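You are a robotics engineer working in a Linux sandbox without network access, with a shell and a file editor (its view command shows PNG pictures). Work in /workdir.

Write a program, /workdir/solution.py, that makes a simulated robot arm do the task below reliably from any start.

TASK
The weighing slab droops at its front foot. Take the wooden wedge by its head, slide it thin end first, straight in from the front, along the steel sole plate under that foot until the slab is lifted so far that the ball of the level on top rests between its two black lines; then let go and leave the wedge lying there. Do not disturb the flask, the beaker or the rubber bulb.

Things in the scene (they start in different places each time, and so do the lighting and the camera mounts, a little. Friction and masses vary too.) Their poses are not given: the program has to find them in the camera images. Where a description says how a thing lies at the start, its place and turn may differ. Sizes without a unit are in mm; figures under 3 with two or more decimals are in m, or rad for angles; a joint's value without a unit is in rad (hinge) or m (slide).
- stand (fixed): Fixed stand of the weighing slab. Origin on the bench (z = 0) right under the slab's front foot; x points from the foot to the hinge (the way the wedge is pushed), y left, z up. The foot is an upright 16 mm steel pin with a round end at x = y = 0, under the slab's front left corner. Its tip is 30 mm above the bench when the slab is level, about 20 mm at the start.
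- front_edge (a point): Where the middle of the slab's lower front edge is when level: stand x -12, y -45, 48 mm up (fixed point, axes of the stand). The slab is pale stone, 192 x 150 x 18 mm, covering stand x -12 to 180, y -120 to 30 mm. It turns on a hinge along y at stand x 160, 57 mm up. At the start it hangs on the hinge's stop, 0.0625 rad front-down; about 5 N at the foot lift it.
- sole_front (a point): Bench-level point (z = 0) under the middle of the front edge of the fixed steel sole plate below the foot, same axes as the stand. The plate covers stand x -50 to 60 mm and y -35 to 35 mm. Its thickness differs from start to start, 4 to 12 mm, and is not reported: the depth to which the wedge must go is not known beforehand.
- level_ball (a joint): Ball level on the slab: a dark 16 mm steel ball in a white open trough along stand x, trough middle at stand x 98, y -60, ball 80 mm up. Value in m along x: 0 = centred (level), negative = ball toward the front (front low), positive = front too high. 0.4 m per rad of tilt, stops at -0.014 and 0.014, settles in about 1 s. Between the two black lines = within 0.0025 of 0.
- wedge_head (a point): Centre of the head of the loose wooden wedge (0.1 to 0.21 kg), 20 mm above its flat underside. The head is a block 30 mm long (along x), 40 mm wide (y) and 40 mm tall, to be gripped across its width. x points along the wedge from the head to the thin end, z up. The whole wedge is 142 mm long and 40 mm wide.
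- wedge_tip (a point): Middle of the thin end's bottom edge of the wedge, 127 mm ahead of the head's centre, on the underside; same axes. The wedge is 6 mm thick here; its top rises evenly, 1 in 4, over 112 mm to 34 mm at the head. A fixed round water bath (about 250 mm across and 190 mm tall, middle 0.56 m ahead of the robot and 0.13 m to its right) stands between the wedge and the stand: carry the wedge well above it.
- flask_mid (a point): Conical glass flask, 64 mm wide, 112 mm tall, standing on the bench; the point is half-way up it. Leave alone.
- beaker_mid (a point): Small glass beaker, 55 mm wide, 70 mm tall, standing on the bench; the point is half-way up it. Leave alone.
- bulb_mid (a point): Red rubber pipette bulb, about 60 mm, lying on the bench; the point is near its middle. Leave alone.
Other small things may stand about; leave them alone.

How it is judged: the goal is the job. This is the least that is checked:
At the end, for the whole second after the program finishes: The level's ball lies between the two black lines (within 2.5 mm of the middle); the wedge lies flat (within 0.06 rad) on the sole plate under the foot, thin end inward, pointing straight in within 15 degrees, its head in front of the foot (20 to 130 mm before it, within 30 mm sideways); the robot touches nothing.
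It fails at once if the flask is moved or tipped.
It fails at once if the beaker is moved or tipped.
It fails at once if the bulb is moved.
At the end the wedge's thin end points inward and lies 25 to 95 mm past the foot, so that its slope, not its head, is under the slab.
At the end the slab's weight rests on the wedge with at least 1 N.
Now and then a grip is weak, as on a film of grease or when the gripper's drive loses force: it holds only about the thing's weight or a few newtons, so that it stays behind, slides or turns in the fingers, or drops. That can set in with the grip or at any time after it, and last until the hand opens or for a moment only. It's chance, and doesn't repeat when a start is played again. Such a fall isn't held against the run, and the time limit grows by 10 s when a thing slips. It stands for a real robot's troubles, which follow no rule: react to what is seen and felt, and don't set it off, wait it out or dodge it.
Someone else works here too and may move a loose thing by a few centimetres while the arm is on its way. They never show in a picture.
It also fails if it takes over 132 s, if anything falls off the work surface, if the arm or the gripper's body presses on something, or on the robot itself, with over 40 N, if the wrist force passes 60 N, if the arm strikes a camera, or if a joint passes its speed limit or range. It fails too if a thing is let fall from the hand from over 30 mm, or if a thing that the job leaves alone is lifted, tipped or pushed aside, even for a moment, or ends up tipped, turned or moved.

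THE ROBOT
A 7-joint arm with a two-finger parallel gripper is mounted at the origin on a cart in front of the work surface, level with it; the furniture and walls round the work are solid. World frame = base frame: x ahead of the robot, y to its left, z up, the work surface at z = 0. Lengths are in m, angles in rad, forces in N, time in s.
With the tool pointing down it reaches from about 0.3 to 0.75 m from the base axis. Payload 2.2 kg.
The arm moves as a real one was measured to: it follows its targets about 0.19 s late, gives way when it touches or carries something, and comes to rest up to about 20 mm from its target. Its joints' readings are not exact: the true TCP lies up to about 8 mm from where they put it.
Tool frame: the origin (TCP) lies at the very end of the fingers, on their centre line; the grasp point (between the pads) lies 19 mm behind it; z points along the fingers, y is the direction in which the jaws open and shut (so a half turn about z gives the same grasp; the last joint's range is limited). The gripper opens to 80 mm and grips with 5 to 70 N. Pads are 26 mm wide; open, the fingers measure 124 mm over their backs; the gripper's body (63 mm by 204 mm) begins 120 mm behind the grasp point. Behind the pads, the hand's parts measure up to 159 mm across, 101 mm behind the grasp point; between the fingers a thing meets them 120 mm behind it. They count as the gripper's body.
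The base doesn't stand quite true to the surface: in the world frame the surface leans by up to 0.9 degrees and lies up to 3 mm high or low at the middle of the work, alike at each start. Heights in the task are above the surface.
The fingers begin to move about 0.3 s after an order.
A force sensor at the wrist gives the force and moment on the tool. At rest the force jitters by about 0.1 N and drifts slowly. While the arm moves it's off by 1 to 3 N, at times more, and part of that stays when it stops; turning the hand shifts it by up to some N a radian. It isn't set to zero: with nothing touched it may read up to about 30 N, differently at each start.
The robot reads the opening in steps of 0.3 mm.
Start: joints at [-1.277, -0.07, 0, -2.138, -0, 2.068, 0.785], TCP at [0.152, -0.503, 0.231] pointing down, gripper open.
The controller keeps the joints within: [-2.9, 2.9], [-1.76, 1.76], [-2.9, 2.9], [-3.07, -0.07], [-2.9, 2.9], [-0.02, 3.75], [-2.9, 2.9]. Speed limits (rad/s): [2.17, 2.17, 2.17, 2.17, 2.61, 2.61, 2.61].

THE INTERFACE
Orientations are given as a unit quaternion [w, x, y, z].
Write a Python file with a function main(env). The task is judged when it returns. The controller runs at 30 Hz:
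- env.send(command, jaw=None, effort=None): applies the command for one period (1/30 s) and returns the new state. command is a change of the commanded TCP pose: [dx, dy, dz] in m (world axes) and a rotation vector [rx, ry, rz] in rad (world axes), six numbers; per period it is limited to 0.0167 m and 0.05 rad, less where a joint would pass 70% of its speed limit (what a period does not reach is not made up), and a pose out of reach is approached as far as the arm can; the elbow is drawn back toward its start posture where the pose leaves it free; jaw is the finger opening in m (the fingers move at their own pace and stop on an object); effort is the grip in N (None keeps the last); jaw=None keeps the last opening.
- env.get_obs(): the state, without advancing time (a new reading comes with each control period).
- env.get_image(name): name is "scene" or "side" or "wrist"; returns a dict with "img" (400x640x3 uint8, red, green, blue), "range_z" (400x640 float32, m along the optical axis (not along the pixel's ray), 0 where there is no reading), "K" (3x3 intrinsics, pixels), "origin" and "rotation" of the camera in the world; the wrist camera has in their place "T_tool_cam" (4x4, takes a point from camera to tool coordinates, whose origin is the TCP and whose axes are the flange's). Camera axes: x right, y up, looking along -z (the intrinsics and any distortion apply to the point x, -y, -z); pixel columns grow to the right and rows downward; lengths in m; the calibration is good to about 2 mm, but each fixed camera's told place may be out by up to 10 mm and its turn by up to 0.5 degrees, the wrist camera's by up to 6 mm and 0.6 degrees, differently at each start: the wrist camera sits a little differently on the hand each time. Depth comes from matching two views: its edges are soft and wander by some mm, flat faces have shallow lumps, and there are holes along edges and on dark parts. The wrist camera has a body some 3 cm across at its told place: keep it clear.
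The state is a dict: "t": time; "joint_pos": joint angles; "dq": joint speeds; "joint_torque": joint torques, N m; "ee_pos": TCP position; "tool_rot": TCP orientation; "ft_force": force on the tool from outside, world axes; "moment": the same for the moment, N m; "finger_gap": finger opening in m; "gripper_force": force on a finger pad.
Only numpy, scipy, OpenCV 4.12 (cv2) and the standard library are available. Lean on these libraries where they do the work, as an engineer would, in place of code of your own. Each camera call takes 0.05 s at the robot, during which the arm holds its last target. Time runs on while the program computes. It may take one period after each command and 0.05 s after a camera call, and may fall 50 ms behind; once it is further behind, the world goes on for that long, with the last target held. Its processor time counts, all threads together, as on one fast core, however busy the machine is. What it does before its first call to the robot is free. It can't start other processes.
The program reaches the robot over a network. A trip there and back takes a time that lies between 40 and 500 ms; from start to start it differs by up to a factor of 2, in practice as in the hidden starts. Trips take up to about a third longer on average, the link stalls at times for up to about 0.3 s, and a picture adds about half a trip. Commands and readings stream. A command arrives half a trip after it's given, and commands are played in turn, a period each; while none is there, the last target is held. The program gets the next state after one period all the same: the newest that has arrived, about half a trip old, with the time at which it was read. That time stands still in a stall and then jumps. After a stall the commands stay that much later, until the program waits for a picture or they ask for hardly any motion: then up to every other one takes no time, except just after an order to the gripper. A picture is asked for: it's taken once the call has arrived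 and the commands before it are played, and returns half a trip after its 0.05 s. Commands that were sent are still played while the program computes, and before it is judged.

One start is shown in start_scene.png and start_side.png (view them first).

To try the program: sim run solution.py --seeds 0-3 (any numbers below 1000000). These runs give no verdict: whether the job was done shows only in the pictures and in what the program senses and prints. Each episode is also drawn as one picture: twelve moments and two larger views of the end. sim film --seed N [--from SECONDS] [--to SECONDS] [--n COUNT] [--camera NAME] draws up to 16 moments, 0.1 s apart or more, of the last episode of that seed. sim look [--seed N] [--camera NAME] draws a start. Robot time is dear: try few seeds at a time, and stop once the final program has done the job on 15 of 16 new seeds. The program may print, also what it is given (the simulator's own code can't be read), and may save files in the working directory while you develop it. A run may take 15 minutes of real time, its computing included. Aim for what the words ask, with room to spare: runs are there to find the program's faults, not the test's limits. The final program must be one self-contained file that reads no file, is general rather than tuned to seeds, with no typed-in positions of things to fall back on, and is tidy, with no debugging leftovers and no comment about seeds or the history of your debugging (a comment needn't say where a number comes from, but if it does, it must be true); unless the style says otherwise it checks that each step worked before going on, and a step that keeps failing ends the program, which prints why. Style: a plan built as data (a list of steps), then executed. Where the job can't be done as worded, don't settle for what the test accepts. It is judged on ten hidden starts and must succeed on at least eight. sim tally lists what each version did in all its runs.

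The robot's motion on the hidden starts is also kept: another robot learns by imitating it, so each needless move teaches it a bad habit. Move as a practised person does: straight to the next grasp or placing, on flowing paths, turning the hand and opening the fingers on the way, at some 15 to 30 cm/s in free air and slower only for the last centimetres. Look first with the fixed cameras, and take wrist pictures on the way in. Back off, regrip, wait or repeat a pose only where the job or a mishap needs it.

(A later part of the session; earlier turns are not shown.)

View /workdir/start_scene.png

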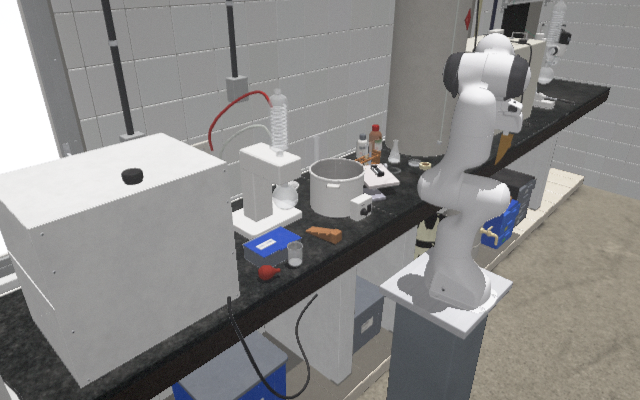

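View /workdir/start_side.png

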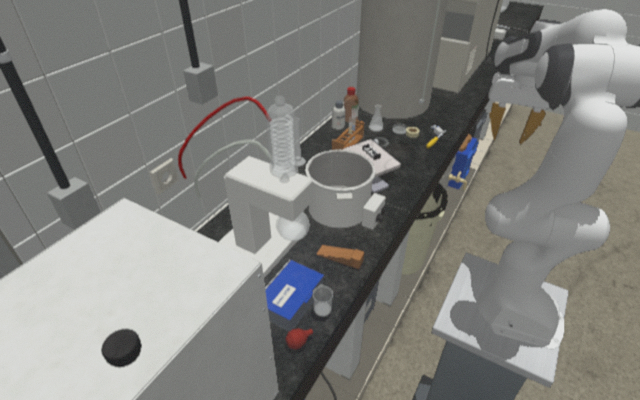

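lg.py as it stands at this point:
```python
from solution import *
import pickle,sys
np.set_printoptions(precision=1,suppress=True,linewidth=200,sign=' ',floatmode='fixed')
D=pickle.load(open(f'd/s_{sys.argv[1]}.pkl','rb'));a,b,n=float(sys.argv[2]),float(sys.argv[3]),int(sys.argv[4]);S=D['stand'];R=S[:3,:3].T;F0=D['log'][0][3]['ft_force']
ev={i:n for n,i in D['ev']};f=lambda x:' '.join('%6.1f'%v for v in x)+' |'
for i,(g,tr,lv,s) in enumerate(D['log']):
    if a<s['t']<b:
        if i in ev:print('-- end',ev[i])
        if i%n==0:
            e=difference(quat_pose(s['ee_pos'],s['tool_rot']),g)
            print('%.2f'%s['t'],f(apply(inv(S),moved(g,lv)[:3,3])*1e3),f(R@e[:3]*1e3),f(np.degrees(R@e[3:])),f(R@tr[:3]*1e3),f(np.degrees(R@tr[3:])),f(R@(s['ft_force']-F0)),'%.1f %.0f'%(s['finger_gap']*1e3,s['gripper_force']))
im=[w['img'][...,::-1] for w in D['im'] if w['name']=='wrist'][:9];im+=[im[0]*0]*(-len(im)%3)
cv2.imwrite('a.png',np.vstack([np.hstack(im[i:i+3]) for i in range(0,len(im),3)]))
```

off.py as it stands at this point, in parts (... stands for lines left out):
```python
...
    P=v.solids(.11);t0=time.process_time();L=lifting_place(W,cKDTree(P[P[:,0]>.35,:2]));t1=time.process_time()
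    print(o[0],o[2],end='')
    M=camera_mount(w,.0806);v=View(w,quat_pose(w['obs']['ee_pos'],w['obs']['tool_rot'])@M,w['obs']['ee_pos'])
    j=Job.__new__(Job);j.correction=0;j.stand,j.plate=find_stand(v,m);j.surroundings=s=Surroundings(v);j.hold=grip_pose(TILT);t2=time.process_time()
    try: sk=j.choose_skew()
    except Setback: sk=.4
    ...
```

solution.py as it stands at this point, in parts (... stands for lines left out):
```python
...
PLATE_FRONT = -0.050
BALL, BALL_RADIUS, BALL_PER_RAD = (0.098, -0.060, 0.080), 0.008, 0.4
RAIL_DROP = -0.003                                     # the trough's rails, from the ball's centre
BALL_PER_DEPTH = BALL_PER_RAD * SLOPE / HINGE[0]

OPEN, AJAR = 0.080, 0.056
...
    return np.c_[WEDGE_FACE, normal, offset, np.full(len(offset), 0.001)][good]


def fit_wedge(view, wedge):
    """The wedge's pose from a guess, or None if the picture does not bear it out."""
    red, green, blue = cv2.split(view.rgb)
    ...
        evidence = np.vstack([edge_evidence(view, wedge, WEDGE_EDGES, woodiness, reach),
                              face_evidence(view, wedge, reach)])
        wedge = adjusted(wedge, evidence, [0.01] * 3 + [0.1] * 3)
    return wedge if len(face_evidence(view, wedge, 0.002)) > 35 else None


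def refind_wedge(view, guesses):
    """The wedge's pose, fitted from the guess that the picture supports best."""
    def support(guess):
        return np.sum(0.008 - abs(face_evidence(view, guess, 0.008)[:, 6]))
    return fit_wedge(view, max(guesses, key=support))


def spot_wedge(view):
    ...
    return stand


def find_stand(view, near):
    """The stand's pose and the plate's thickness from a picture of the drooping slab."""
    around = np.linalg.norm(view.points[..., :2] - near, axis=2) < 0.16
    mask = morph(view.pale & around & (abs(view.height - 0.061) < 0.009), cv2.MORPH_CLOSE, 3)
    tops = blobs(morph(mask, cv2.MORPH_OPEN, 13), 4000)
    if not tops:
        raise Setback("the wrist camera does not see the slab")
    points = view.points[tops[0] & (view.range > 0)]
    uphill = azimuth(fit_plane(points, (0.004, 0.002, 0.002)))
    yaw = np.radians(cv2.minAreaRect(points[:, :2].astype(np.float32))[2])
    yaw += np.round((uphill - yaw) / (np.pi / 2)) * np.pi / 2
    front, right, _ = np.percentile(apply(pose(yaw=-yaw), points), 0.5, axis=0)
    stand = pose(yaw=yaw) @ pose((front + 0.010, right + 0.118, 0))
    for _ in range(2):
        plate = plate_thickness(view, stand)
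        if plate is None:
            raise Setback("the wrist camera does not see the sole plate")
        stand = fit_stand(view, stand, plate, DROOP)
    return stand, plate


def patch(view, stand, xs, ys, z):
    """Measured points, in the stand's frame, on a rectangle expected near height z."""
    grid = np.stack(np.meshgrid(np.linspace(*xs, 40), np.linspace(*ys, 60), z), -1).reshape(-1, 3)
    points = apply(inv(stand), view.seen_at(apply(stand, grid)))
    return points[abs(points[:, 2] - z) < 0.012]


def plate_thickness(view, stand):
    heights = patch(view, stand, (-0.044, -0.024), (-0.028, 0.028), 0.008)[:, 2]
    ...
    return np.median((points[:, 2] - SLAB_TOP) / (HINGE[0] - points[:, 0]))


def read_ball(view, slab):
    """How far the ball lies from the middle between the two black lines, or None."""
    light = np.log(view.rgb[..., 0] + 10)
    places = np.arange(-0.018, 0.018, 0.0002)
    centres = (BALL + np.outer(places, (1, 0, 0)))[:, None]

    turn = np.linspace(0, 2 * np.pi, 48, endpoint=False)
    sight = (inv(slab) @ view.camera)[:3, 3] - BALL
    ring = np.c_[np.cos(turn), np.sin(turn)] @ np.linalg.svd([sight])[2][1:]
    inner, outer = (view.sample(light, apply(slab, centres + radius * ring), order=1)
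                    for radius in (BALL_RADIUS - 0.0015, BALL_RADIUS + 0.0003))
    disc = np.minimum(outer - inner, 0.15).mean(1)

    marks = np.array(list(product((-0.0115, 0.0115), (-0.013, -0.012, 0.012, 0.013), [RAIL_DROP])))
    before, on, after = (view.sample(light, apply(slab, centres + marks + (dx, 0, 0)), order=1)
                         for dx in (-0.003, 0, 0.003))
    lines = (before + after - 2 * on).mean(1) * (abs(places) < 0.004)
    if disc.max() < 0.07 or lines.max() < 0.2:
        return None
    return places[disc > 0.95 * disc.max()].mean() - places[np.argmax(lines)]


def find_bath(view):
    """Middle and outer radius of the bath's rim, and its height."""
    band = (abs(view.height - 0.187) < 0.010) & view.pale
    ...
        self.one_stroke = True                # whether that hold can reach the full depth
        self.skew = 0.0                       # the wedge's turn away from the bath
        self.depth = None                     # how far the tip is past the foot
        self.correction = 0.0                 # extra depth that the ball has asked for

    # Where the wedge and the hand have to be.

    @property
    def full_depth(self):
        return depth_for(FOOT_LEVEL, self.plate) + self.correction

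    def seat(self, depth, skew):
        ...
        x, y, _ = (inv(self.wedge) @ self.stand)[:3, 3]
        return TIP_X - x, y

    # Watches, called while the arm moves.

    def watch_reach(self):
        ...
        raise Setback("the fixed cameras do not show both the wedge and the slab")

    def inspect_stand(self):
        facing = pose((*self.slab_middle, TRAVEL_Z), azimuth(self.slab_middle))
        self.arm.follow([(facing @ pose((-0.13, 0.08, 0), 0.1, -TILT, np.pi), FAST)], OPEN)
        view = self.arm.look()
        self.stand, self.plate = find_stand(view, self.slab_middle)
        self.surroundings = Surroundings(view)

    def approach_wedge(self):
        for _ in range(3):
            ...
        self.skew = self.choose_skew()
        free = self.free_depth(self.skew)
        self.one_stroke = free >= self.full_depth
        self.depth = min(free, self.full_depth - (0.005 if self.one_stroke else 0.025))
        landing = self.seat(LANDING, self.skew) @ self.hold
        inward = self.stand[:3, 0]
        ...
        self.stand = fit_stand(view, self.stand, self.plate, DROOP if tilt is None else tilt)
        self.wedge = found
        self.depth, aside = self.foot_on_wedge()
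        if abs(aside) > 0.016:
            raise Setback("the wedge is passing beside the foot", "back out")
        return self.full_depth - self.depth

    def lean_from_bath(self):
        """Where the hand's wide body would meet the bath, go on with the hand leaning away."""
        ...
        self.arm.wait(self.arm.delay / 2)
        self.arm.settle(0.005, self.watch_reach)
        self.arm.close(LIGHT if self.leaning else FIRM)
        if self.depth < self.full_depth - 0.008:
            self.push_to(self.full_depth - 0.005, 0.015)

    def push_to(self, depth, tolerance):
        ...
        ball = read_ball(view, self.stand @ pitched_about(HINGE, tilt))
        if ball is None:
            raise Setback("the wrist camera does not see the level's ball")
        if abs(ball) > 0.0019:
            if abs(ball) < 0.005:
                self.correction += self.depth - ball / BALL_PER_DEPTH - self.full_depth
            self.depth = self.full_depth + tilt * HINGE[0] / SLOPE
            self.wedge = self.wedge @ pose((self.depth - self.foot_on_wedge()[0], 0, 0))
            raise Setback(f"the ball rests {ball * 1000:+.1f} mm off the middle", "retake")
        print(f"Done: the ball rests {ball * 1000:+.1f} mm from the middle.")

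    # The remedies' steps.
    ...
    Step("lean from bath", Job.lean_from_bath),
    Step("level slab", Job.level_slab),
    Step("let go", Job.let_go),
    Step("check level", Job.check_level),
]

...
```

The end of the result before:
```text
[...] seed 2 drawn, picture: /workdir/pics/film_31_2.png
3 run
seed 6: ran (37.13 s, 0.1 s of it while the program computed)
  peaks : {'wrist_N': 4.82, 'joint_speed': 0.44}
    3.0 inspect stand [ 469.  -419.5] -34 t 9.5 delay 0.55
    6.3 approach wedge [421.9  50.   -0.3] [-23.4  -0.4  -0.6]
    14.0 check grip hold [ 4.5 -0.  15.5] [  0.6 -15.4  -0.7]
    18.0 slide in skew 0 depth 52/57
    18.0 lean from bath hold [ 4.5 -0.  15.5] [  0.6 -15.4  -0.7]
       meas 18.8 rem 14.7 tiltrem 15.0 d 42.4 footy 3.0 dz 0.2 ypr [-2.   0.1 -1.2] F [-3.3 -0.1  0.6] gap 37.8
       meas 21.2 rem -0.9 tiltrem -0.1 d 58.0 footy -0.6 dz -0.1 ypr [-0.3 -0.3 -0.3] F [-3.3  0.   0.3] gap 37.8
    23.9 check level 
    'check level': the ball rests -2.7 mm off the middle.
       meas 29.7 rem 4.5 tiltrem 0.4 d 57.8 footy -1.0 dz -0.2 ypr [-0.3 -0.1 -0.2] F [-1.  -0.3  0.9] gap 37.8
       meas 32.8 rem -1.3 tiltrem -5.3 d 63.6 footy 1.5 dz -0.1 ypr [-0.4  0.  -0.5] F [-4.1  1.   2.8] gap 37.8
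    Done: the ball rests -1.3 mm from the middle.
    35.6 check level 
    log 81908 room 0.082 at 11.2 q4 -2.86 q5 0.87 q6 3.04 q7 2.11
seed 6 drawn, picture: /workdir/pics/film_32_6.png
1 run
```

```bash
cd /workdir; python3 lg.py 80586 0 0 5; cp a.png b.png; python3 lg.py 98379 0 0 5; cp a.png c.png; cat > bv.py <<'E'
from solution import *
import glob,os,pickle
ims=[]
for f in sorted(glob.glob('d/s_*'),key=os.path.getmtime):
    D=pickle.load(open(f,'rb'));ts=[D['log'][i-1][3]['t'] for n,i in D['ev'] if n in('check level',)]
    for t in ts:
        w=[w for w in D['im'] if w['obs']['t']>t][0]
        v=View(w,quat_pose(w['obs']['ee_pos'],w['obs']['tool_rot'])@D['mount'],w['obs']['ee_pos']);a=slab_tilt(v,w['stand']);S=fit_stand(v,w['stand'],D['plate'],a)@pitched_about(HINGE,a);b=read_ball(v,S) or .099
        g=np.stack(np.meshgrid(np.arange(.133,.063,-.0002),np.arange(-.04,-.08,-.0002),[.08],indexing='ij'),-1)[:,:,0]
        P=apply(S,g);im=np.dstack([v.sample(v.rgb[...,i],P,1) for i in(2,1,0)]).astype(np.uint8).copy()
        cv2.circle(im,(100,int(175-b/.0002)),40,(0,0,255));im[175,::3]=(0,0,255);cv2.putText(im,'b%.1f t%.1f'%(b*1e3,a*400),(5,20),0,.6,(0,255,0),2);ims.append(im)
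        H=apply(inv(S),v.seen_at(P))[...,2];print(f,np.round(np.nanmedian(H[60:100],0)[::10]*1e3).astype(int),np.nanmax(H[120:230]).round(4))
ims=ims[-27:];ims+=[ims[0]*0]*(-len(ims)%9)
cv2.imwrite('a.png',np.vstack([np.hstack(ims[i:i+9]) for i in range(0,len(ims),9)]))
E
python3 bv.py
```

View /workdir/a.png

View /workdir/b.png

View /workdir/c.png

```text
d/s_80182.pkl [66 67 70 78 80 79 73 72 72 72 72 72 72 72 73 76 80 77 68 66] 0.0888
d/s_104547.pkl [66 66 69 77 80 76 72 72 72 72 72 72 72 72 73 77 80 78 73 66] 0.0891
d/s_104547.pkl [66 66 69 76 80 76 72 72 72 72 72 72 72 72 72 76 79 78 72 66] 0.0888
d/s_104547.pkl [65 66 70 78 79 74 72 72 72 72 72 72 72 72 72 76 79 80 72 66] 0.0895
d/s_104547.pkl [66 66 73 79 80 77 73 72 72 72 72 72 72 72 73 76 79 78 70 66] 0.089
d/s_80586.pkl [66 66 72 76 80 78 73 72 72 72 72 72 72 72 73 75 79 77 70 66] 0.0891
d/s_80586.pkl [66 66 68 75 80 78 74 72 72 72 72 73 72 72 72 76 79 79 70 67] 0.0893
d/s_80586.pkl [66 66 70 77 79 77 73 72 72 72 72 72 73 72 73 75 79 78 70 66] 0.0893
d/s_98379.pkl [66 66 67 74 79 76 72 71 72 72 72 71 71 72 73 77 79 77 68 66] 0.0888
d/s_98379.pkl [66 65 68 78 79 74 72 71 72 71 71 72 72 72 73 77 80 76 66 66] 0.0885
d/s_81908.pkl [66 67 71 79 80 79 75 72 72 72 72 72 72 72 73 77 80 79 73 67] 0.0887
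d/s_81908.pkl [66 66 68 78 80 77 72 72 72 72 72 72 73 72 72 77 79 79 71 66] 0.089
```

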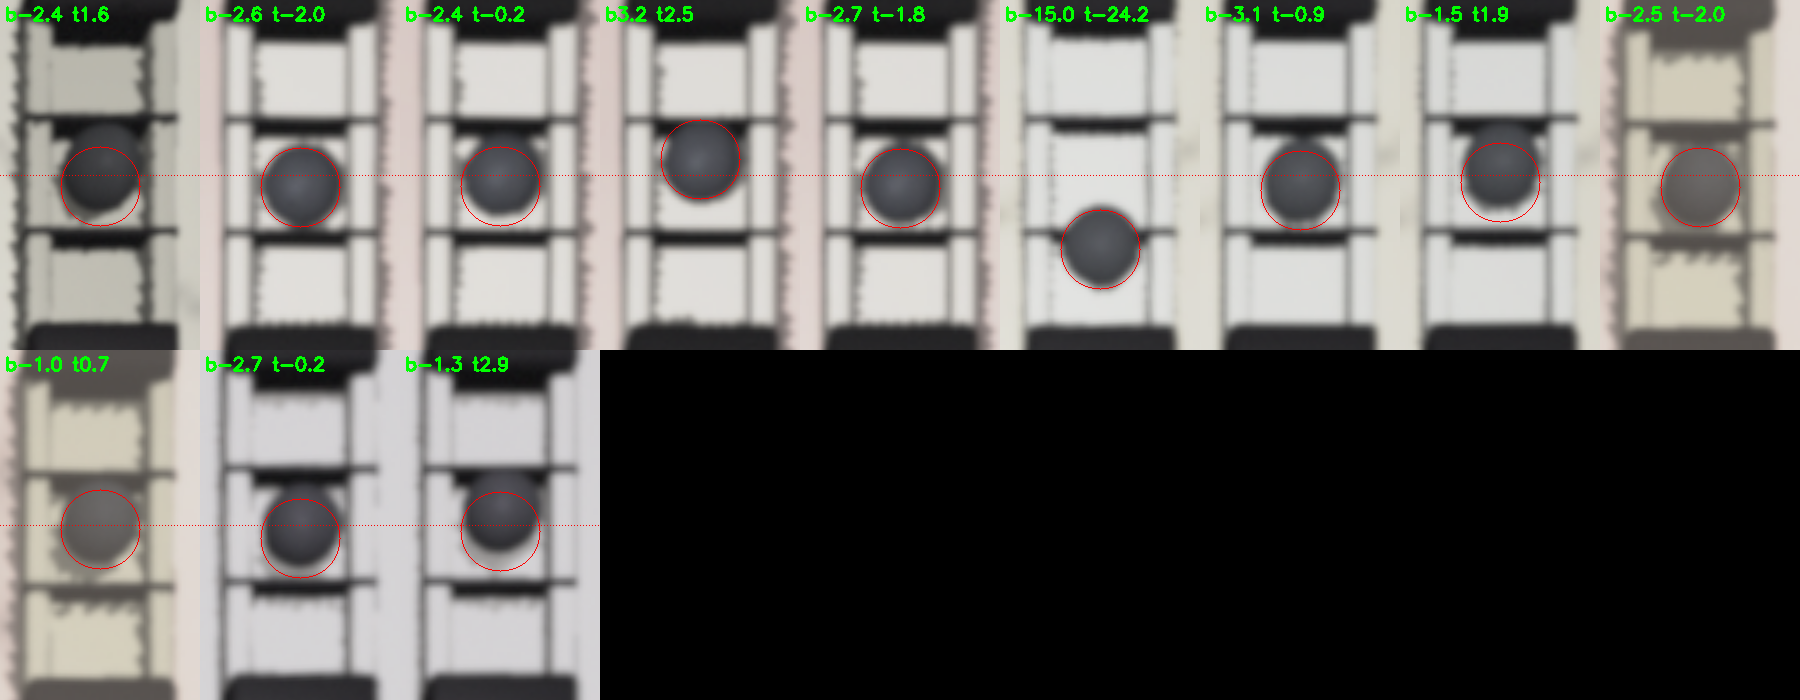

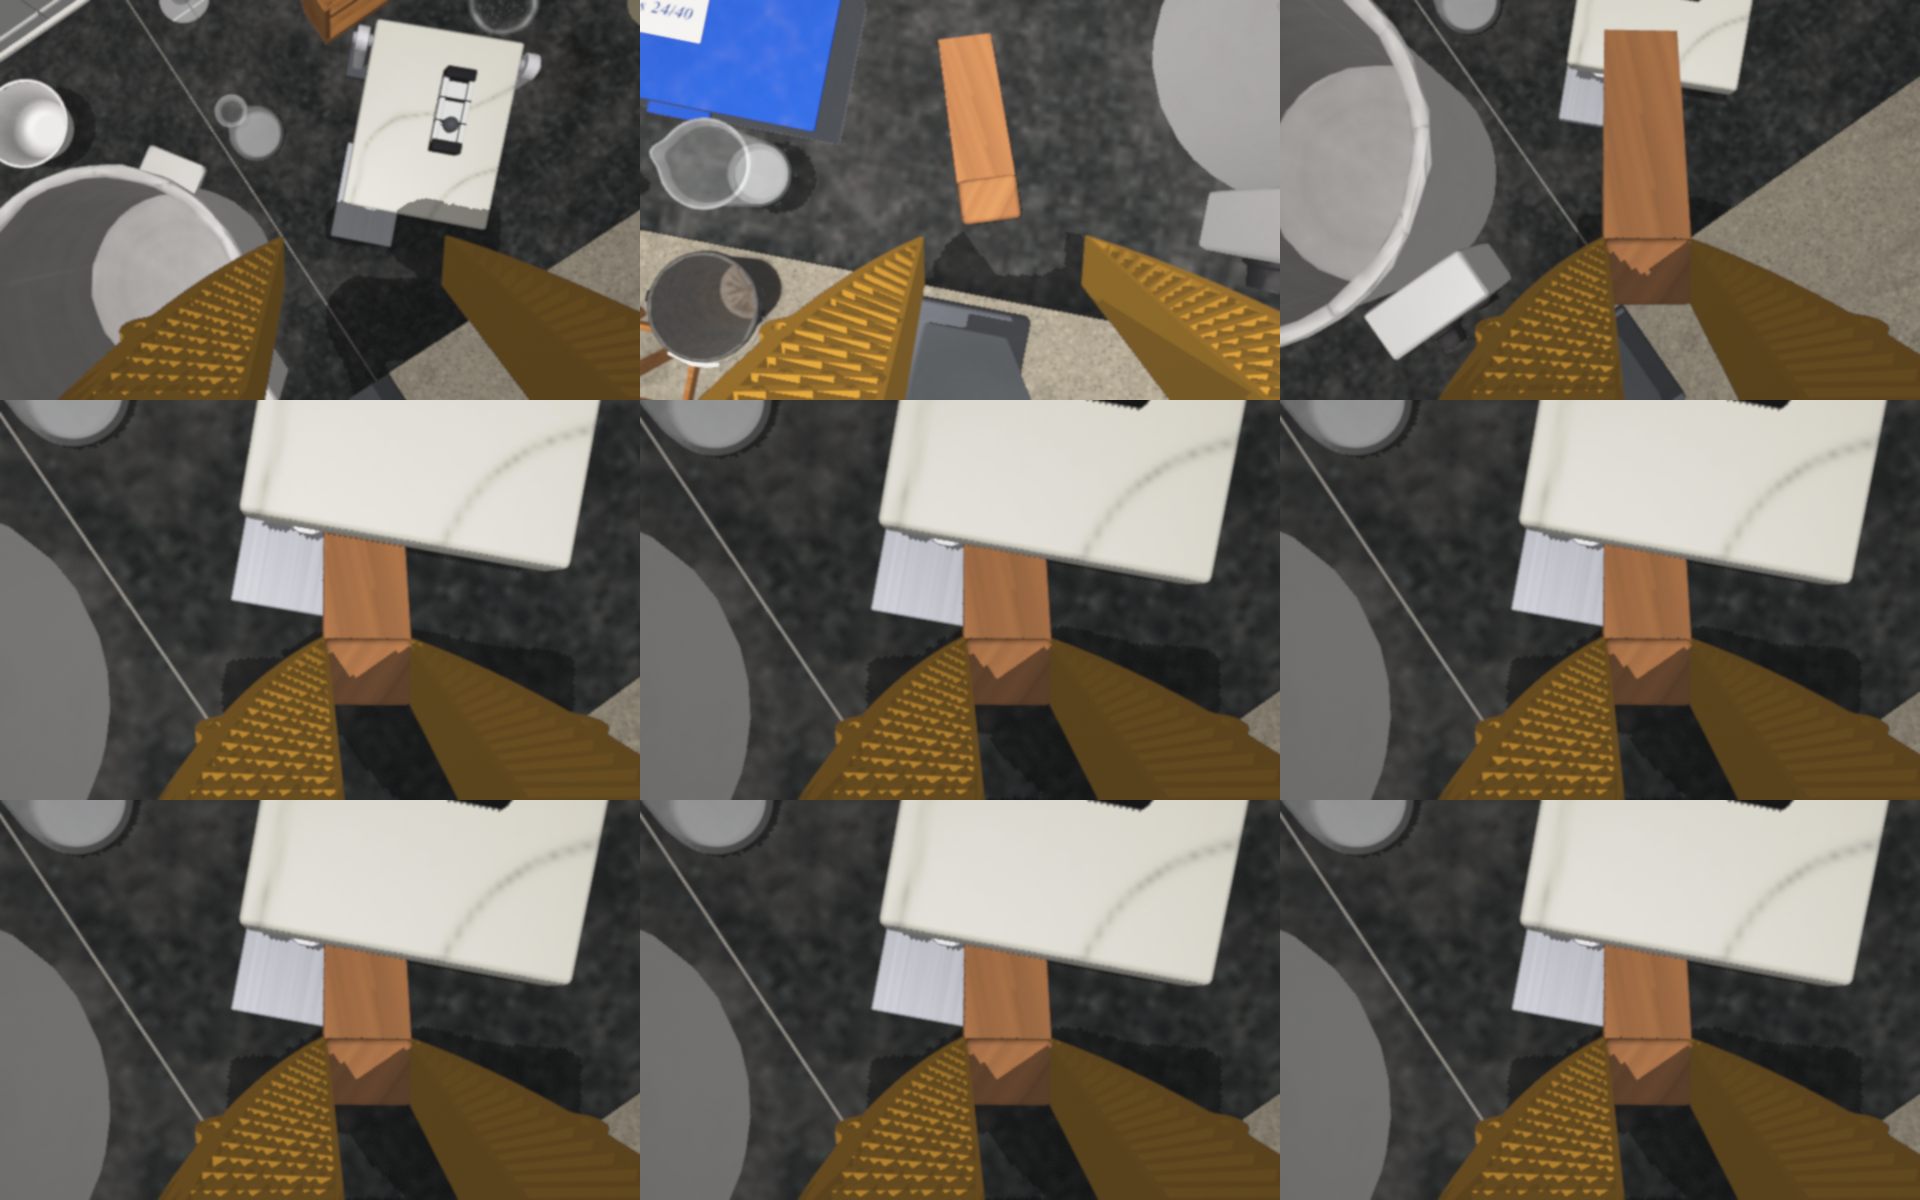

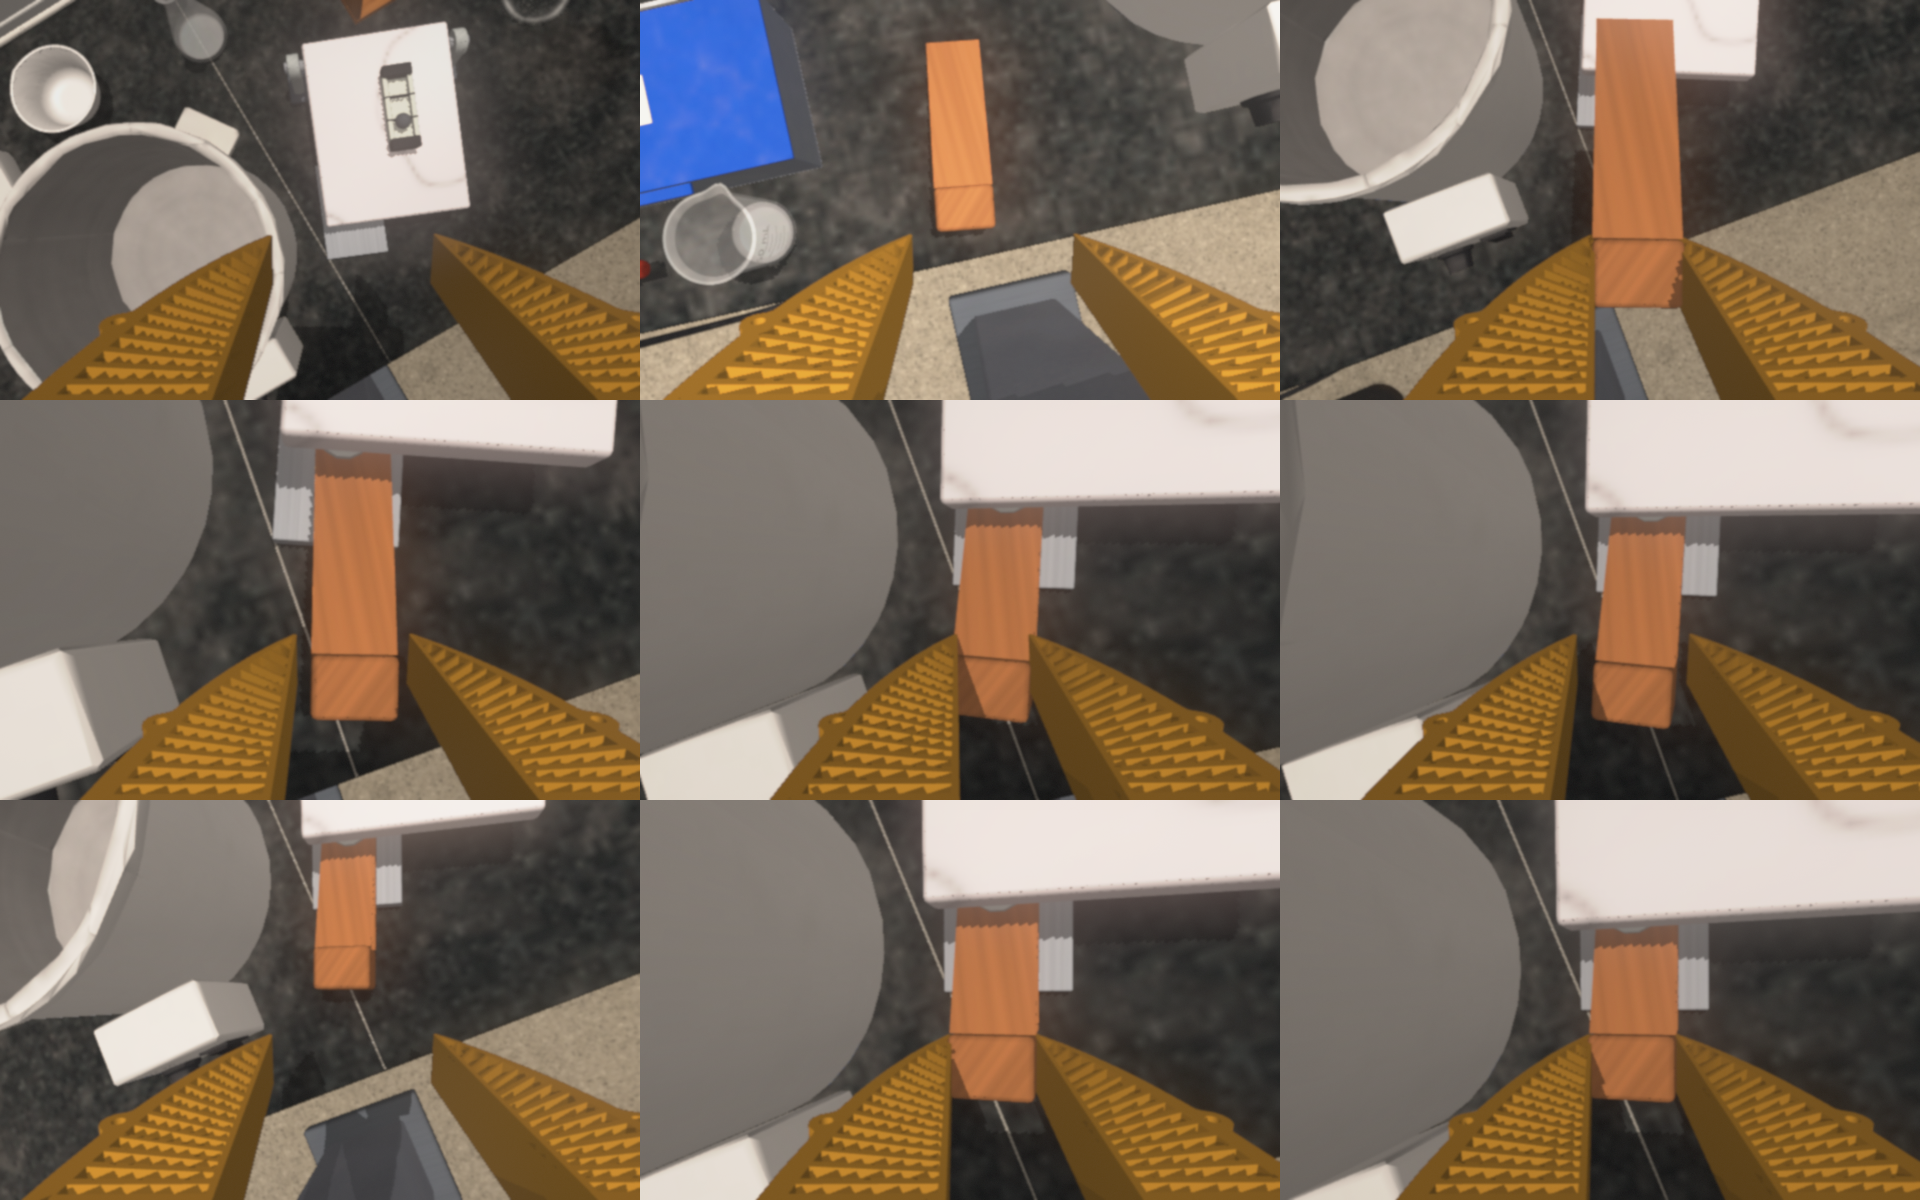

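```bash
cd /workdir; cat > ed.py <<'E'
s=open('solution.py').read()
def rep(a,b):
    global s
    assert s.count(a)==1,a
    s=s.replace(a,b)
def between(a,b,c):
    global s
    i=s.index(a);j=s.index(b,i);s=s[:i]+c+s[j:]
def save(): open('solution.py','w').write(s)
E
python3 - <<'E'
from ed import *
between("def read_ball","def find_bath",'''def read_ball(view, slab):
    """How far the ball lies from the middle between the two black lines, or None."""
    light = view.rgb[..., 0]
    places = np.arange(-0.018, 0.018, 0.0002)
    centres = (BALL + np.outer(places, (1, 0, 0)))[:, None]

    turn = np.linspace(0, 2 * np.pi, 48, endpoint=False)
    sight = (inv(slab) @ view.camera)[:3, 3] - BALL
    ring = np.c_[np.cos(turn), np.sin(turn)] @ np.linalg.svd([sight])[2][1:]
    inner, outer = (view.sample(light, apply(slab, centres + radius * ring), order=1) + 10
                    for radius in (BALL_RADIUS - 0.0007, BALL_RADIUS + 0.0007))
    disc = np.maximum(1 - inner / outer, 0).mean(1)

    rails = np.array(list(product((-0.0113, 0.0113), (-0.013, -0.012, 0.012, 0.013), [0])))
    before, on, after = (view.sample(light, apply(slab, centres + rails + (dx, 0, 0)), order=1)
                         for dx in (-0.003, 0, 0.003))
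    lines = (before + after - 2 * on).mean(1) * (abs(places) < 0.004)
    if disc.max() < 0.1 or lines.max() < 20:
        return None
    return places[np.argmax(disc)] - places[np.argmax(lines)]


''')
between("RAIL_DROP","BALL_PER_DEPTH","")
between("def find_stand","def patch",'''def find_stand(view, near):
    """The stand's pose and the plate's thickness from a picture of the drooping slab."""
    around = np.linalg.norm(view.points[..., :2] - near, axis=2) < 0.2
    mask = morph(around & (abs(view.height - 0.061) < 0.009), cv2.MORPH_CLOSE, 3)
    tops = blobs(morph(mask, cv2.MORPH_OPEN, 13), 4000)
    if not tops:
        raise Setback("the wrist camera does not see the slab")
    points = view.points[tops[0] & (abs(view.height - 0.061) < 0.009)]
    uphill = azimuth(fit_plane(points, (0.004, 0.002, 0.002)))
    along = apply(pose(yaw=-uphill), points)[:, 0]
    points = points[along < np.percentile(along, 1) + 0.12][::3]        # clear of the hinge

    def bounds(yaw):
        return np.percentile(apply(pose(yaw=-yaw), points), (1, 99), axis=0)
    yaw = min(uphill + np.arange(-0.2, 0.2, 0.01), key=lambda yaw: np.ptp(bounds(yaw)[:, 1]))
    (front, right, _), (_, left, _) = bounds(yaw)
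    if abs(left - right - 0.146) > 0.012:
        raise Setback("the slab is not seen in its full width")
    stand = pose(yaw=yaw) @ pose((front + 0.011, (left + right) / 2 + 0.045, 0))
    for _ in range(2):
        plate = plate_thickness(view, stand)
        if plate is None:
            raise Setback("the wrist camera does not see the sole plate")
        stand = fit_stand(view, stand, plate, DROOP)
    return stand, plate


''')
rep("""    return wedge if len(face_evidence(view, wedge, 0.002)) > 35 else None
""","""    return wedge if support(view, wedge, 0.003) > 0.25 else None
""")
rep("def fit_wedge(view",'''def support(view, wedge, reach):
    """How well both the head and the near part of the slope are seen at this pose, 0 to 1."""
    evidence = face_evidence(view, wedge, reach)
    parts = (-HEAD_HALF, HEAD_HALF, 0.033)
    fit = np.histogram(evidence[:, 0], parts, weights=1 - abs(evidence[:, 6]) / reach)[0]
    head, slope = fit / np.histogram(WEDGE_FACE[:, 0], parts)[0]
    return head * (0.25 + 0.75 * slope)


def fit_wedge(view''')
rep("""    def support(guess):
        return np.sum(0.008 - abs(face_evidence(view, guess, 0.008)[:, 6]))
    return fit_wedge(view, max(guesses, key=support))
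""","""    def merit(guess):
        return support(view, guess, 0.010) * (len(WEDGE_FACE) + len(face_evidence(view, guess, 0.010)))
    return fit_wedge(view, max(guesses, key=merit))
""")
rep("""        facing = pose((*self.slab_middle, TRAVEL_Z), azimuth(self.slab_middle))
        self.arm.follow([(facing @ pose((-0.13, 0.08, 0), 0.1, -TILT, np.pi), FAST)], OPEN)
""",'''        """On the way to the wedge, picture the stand and the bath beside it."""
        reach = min(np.linalg.norm(self.slab_middle) - 0.15, 0.53)
        lookout = pose(yaw=azimuth(self.slab_middle)) @ pose((reach, 0.08, TRAVEL_Z), 0.1, -TILT, np.pi)
        self.arm.follow([(lookout, FAST)], OPEN)
''')
rep("""        self.surroundings = Surroundings(view)
""","""        self.full_depth = depth_for(FOOT_LEVEL, self.plate)
        self.surroundings = Surroundings(view)
""")
rep("""        self.correction = 0.0                 # extra depth that the ball has asked for
""","""        self.full_depth = None                # the depth at which the slab is level
        self.asked = None                     # the further depth that the ball last asked for
        self.bias = 0.0                       # what that adds to the depth judged from the slab
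""")
between("    @property\n    def full_depth","    def seat","")
rep("""        if abs(aside) > 0.016:
            raise Setback("the wedge is passing beside the foot", "back out")
        return self.full_depth - self.depth
""","""        lifted = tilt is not None and tilt > DROOP + 0.012
        if abs(aside) > 0.016 or (not lifted and self.depth > self.full_depth - 0.018):
            raise Setback("the wedge is passing beside the foot", "back out")
        if lifted:
            remaining = (self.air_under_foot() - tilt * HINGE[0]) / SLOPE
            if self.asked is not None:
                self.bias, self.asked = np.clip(self.asked - remaining, -0.003, 0.003), None
            self.full_depth = self.depth + remaining + self.bias
        return self.full_depth - self.depth
""")
rep("    # Watches, called",'''    def air_under_foot(self):
        """How far the foot will sink when the wedge, now held a little askew, lies flat."""
        _, pitch, roll = angles(self.wedge)
        depth, aside = self.foot_on_wedge()
        return max(pitch * depth, pitch * PLATE_FRONT) + abs(roll) * HALF_WIDTH + roll * aside

    # Watches, called''')
rep("(0.005 if self.one_stroke","(0.002 if self.one_stroke")
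rep("""        if self.depth < self.full_depth - 0.008:
            self.push_to(self.full_depth - 0.005, 0.015)""","""        if self.asked is None and self.depth < self.full_depth - 0.008:
            self.push_to(self.full_depth - 0.001, 0.015)""")
between("        if abs(ball) > 0.0019","        print(f\"Done",'''        if abs(ball) > 0.010:
            raise Setback("the ball lies at the end of its trough", "search")
        ball = (ball + tilt * BALL_PER_RAD) / 2
        if abs(ball) > 0.0018:
            self.asked = -ball / BALL_PER_DEPTH
            raise Setback(f"the ball rests {ball * 1000:+.1f} mm off the middle", "retake")
''')
save()
E
sed -i 's/j.correction=0;//; s/j.hold=grip_pose(TILT);/j.hold=grip_pose(TILT);j.full_depth=depth_for(.03,j.plate);/; s/print(o\[0\],o\[2\],end=..)/pass/' off.py; OMP_NUM_THREADS=1 python3 off.py; python3 bv.py >/dev/null
cat > rp.py <<'E'
from solution import *
import glob,os,pickle
np.set_printoptions(precision=1,suppress=True,linewidth=190)
for f in sorted(glob.glob('d/s_*'),key=os.path.getmtime):
    D=pickle.load(open(f,'rb'));W=[w for w in D['im'] if w['name']=='wrist'];s=D['im'][0]
    mk=lambda w:View(w,quat_pose(w['obs']['ee_pos'],w['obs']['tool_rot'])@D['mount'],w['obs']['ee_pos'])
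    S,t=find_stand(mk(W[0]),spot_slab(View(s,quat_pose(s['origin'],s['rotation']),(0,0,0))));print(f,S[:2,3]*1e3,D['stand'][:2,3]*1e3,t)
    if '98379' in f or '81908' in f:
      for w in W:
        if w['obs']['ee_pos'][2]<.07:
            v=mk(w);tool=moved(quat_pose(w['obs']['ee_pos'],w['obs']['tool_rot']),v.levelling)
            e=pose((*tool[:2,3],t),angles(S)[0]);F=refind_wedge(v,[e@pose((x,0,0)) for x in np.arange(.02,-.07,-.005)])
            if F is None:print(None);continue
            T=inv(D['stand'])@F;print('  %.1f'%w['obs']['t'],T[:3,3]*1e3+(127,0,-t*1e3),np.degrees(angles(T)),round(support(v,F,.003),2),round(slab_tilt(v,S)*-640,1))
E
python3 rp.py
```

View /workdir/a.png

```text
      [  0.5502  -0.2953 -21.    ] 0.0104 tilt -0.0633 ball -0.0142 skew 2 free 0.011/0.053 lean 14
      wedge [ 0.4109  0.1004 -6.8   ] [ 0.4104  0.1008 -0.0002] [-0.1214 -0.0002  0.0107]
      [  0.4725  -0.2872 -21.    ] 0.0082 tilt -0.0615 ball -0.0146 skew 0 free 0.062/0.062 lean -0
      wedge [ 0.4221  0.0711 10.2   ] [ 0.4229  0.0703 -0.0003] [ 0.1819 -0.0012 -0.0105]
      [  0.4921  -0.2767 -43.4   ] 0.0104 tilt -0.0634 ball -0.0142 skew 8 free 0.011/0.053 lean 14
      wedge [  0.449    0.0864 -21.9   ] [ 0.4495  0.087  -0.0005] [-0.3801  0.0004  0.0044]
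      [  0.5612  -0.3552 -42.6   ] 0.0088 tilt -0.0614 ball -0.0146 skew 14 free 0.008/0.060 lean 16
      wedge [ 0.4444  0.0816 20.    ] [ 0.4461  0.0804 -0.0004] [ 0.3575 -0.0026 -0.022 ]
      [  0.4767  -0.2967 -34.5   ] 0.01 tilt -0.0614 ball -0.014 skew 2 free 0.055/0.055 lean 8
      [  0.5166  -0.2905 -37.1   ] 0.0073 tilt -0.0615 ball -0.014 skew 6 free 0.011/0.066 lean 18
      [  0.473   -0.4173 -34.2   ] 0.0094 tilt -0.0618 ball -0.0138 skew 0 free 0.057/0.057 lean -0
      [  0.4961  -0.3998 -34.    ] 0.0088 tilt -0.0614 ball -0.0144 skew 0 free 0.060/0.060 lean -0
      [  0.5158  -0.2998 -25.7   ] 0.0076 tilt -0.0614 ball -0.0144 skew 0 free 0.028/0.065 lean 12
      [  0.5032  -0.3561 -28.1   ] 0.0099 tilt -0.0622 ball -0.014 skew 0 free 0.055/0.055 lean -0
      [  0.4816  -0.3938 -39.3   ] 0.0089 tilt -0.0610 ball -0.0144 skew 0 free 0.059/0.059 lean -0
      [  0.4803  -0.2881 -42.9   ] 0.0045 tilt -0.0609 ball -0.014 skew 0 free 0.008/0.077 lean 14
      [  0.5222  -0.3566 -26.4   ] 0.0081 tilt -0.0625 ball -0.0128 skew 0 free 0.063/0.063 lean -0
      [  0.545   -0.3048 -37.4   ] 0.0087 tilt -0.0623 ball -0.0142 skew 16 free 0.008/0.060 lean 22
      [  0.5531  -0.2905 -22.1   ] 0.0099 tilt -0.0638 ball -0.015 skew 6 free 0.012/0.055 lean 16
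      [  0.5009  -0.2726 -42.2   ] 0.0096 tilt -0.0636 ball -0.014 skew 8 free 0.013/0.057 lean 18
      [  0.5023  -0.3753 -34.8   ] 0.0074 tilt -0.0634 ball -0.014 skew 0 free 0.065/0.065 lean -0
      [  0.507   -0.3627 -35.1   ] 0.011 tilt -0.0633 ball -0.0148 skew 0 free 0.051/0.051 lean -0
      [  0.5427  -0.3186 -22.2   ] 0.0094 tilt -0.0597 ball -0.0138 skew 0 free 0.013/0.057 lean 12
      [  0.5072  -0.3517 -42.    ] 0.0101 tilt -0.0639 ball -0.0142 skew 4 free 0.054/0.054 lean 8
d/s_80182.pkl [ 469.7 -290. ] [ 466.8 -291.1] 0.008459042626252274
d/s_104547.pkl [ 490.5 -278.4] [ 490.  -278.8] 0.010640019689193701
d/s_80586.pkl [ 554.8 -359.9] [ 553.1 -359.9] 0.008902752328487362
d/s_98379.pkl [ 546.9 -301.7] [ 546.  -301.1] 0.01077302740957803
  17.7 [ 9.2 -6.4 -4.2] [ 2.8 -2.9 -0.2] 0.75 41.5
  24.5 [28.1  7.  -0.6] [-0.3 -0.1 -0.5] 0.68 29.3
  26.4 [28.4  7.1 -0.4] [-0.1  0.2  0.3] 0.72 28.9
  42.2 [44.2  5.2 -0.7] [ 0.2 -0.2 -0.1] 0.66 13.3
  43.9 [54.   3.2 -0.3] [0.1 0.3 0.1] 0.72 2.9
  51.9 [53.7  2.9 -0.4] [ 0.2  0.3 -0. ] 0.77 3.1
  53.7 [53.8  2.8 -0.4] [ 0.4  0.1 -0.1] 0.77 2.8
  59.9 [60.2  3.2 -0.5] [ 0.8 -0.1 -0.4] 0.74 -3.6
  61.9 [86.   3.  -0.4] [ 1.3 -0.2  0.7] 0.5 -30.1
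  63.8 [86.5  2.8 -0.3] [ 0.9  0.3 -0.2] 0.48 -30.6
  78.6 [86.6  2.2 -0.4] [ 0.5  0.  -0.4] 0.36 -30.6
  82.0 [47.5  2.7 -0.4] [-0.7  0.2  0.5] 0.74 8.3
  86.1 [58.1  2.4 -0.3] [ 1.   0.2 -1.8] 0.74 -1.2
d/s_81908.pkl [ 469.  -419.5] [ 467.1 -418.3] 0.00947205739308177
  18.8 [47.2  1.4  0.2] [ 1.2  0.  -1.2] 0.75 15.0
  21.2 [62.2  2.5 -0.1] [ 2.3 -0.2 -0.1] 0.75 -0.0
  29.7 [61.9  3.3 -0.3] [ 1.7 -0.3  0. ] 0.7 0.3
  32.8 [67.   1.   0.1] [ 0.9  0.3 -0.5] 0.76 -5.4
```

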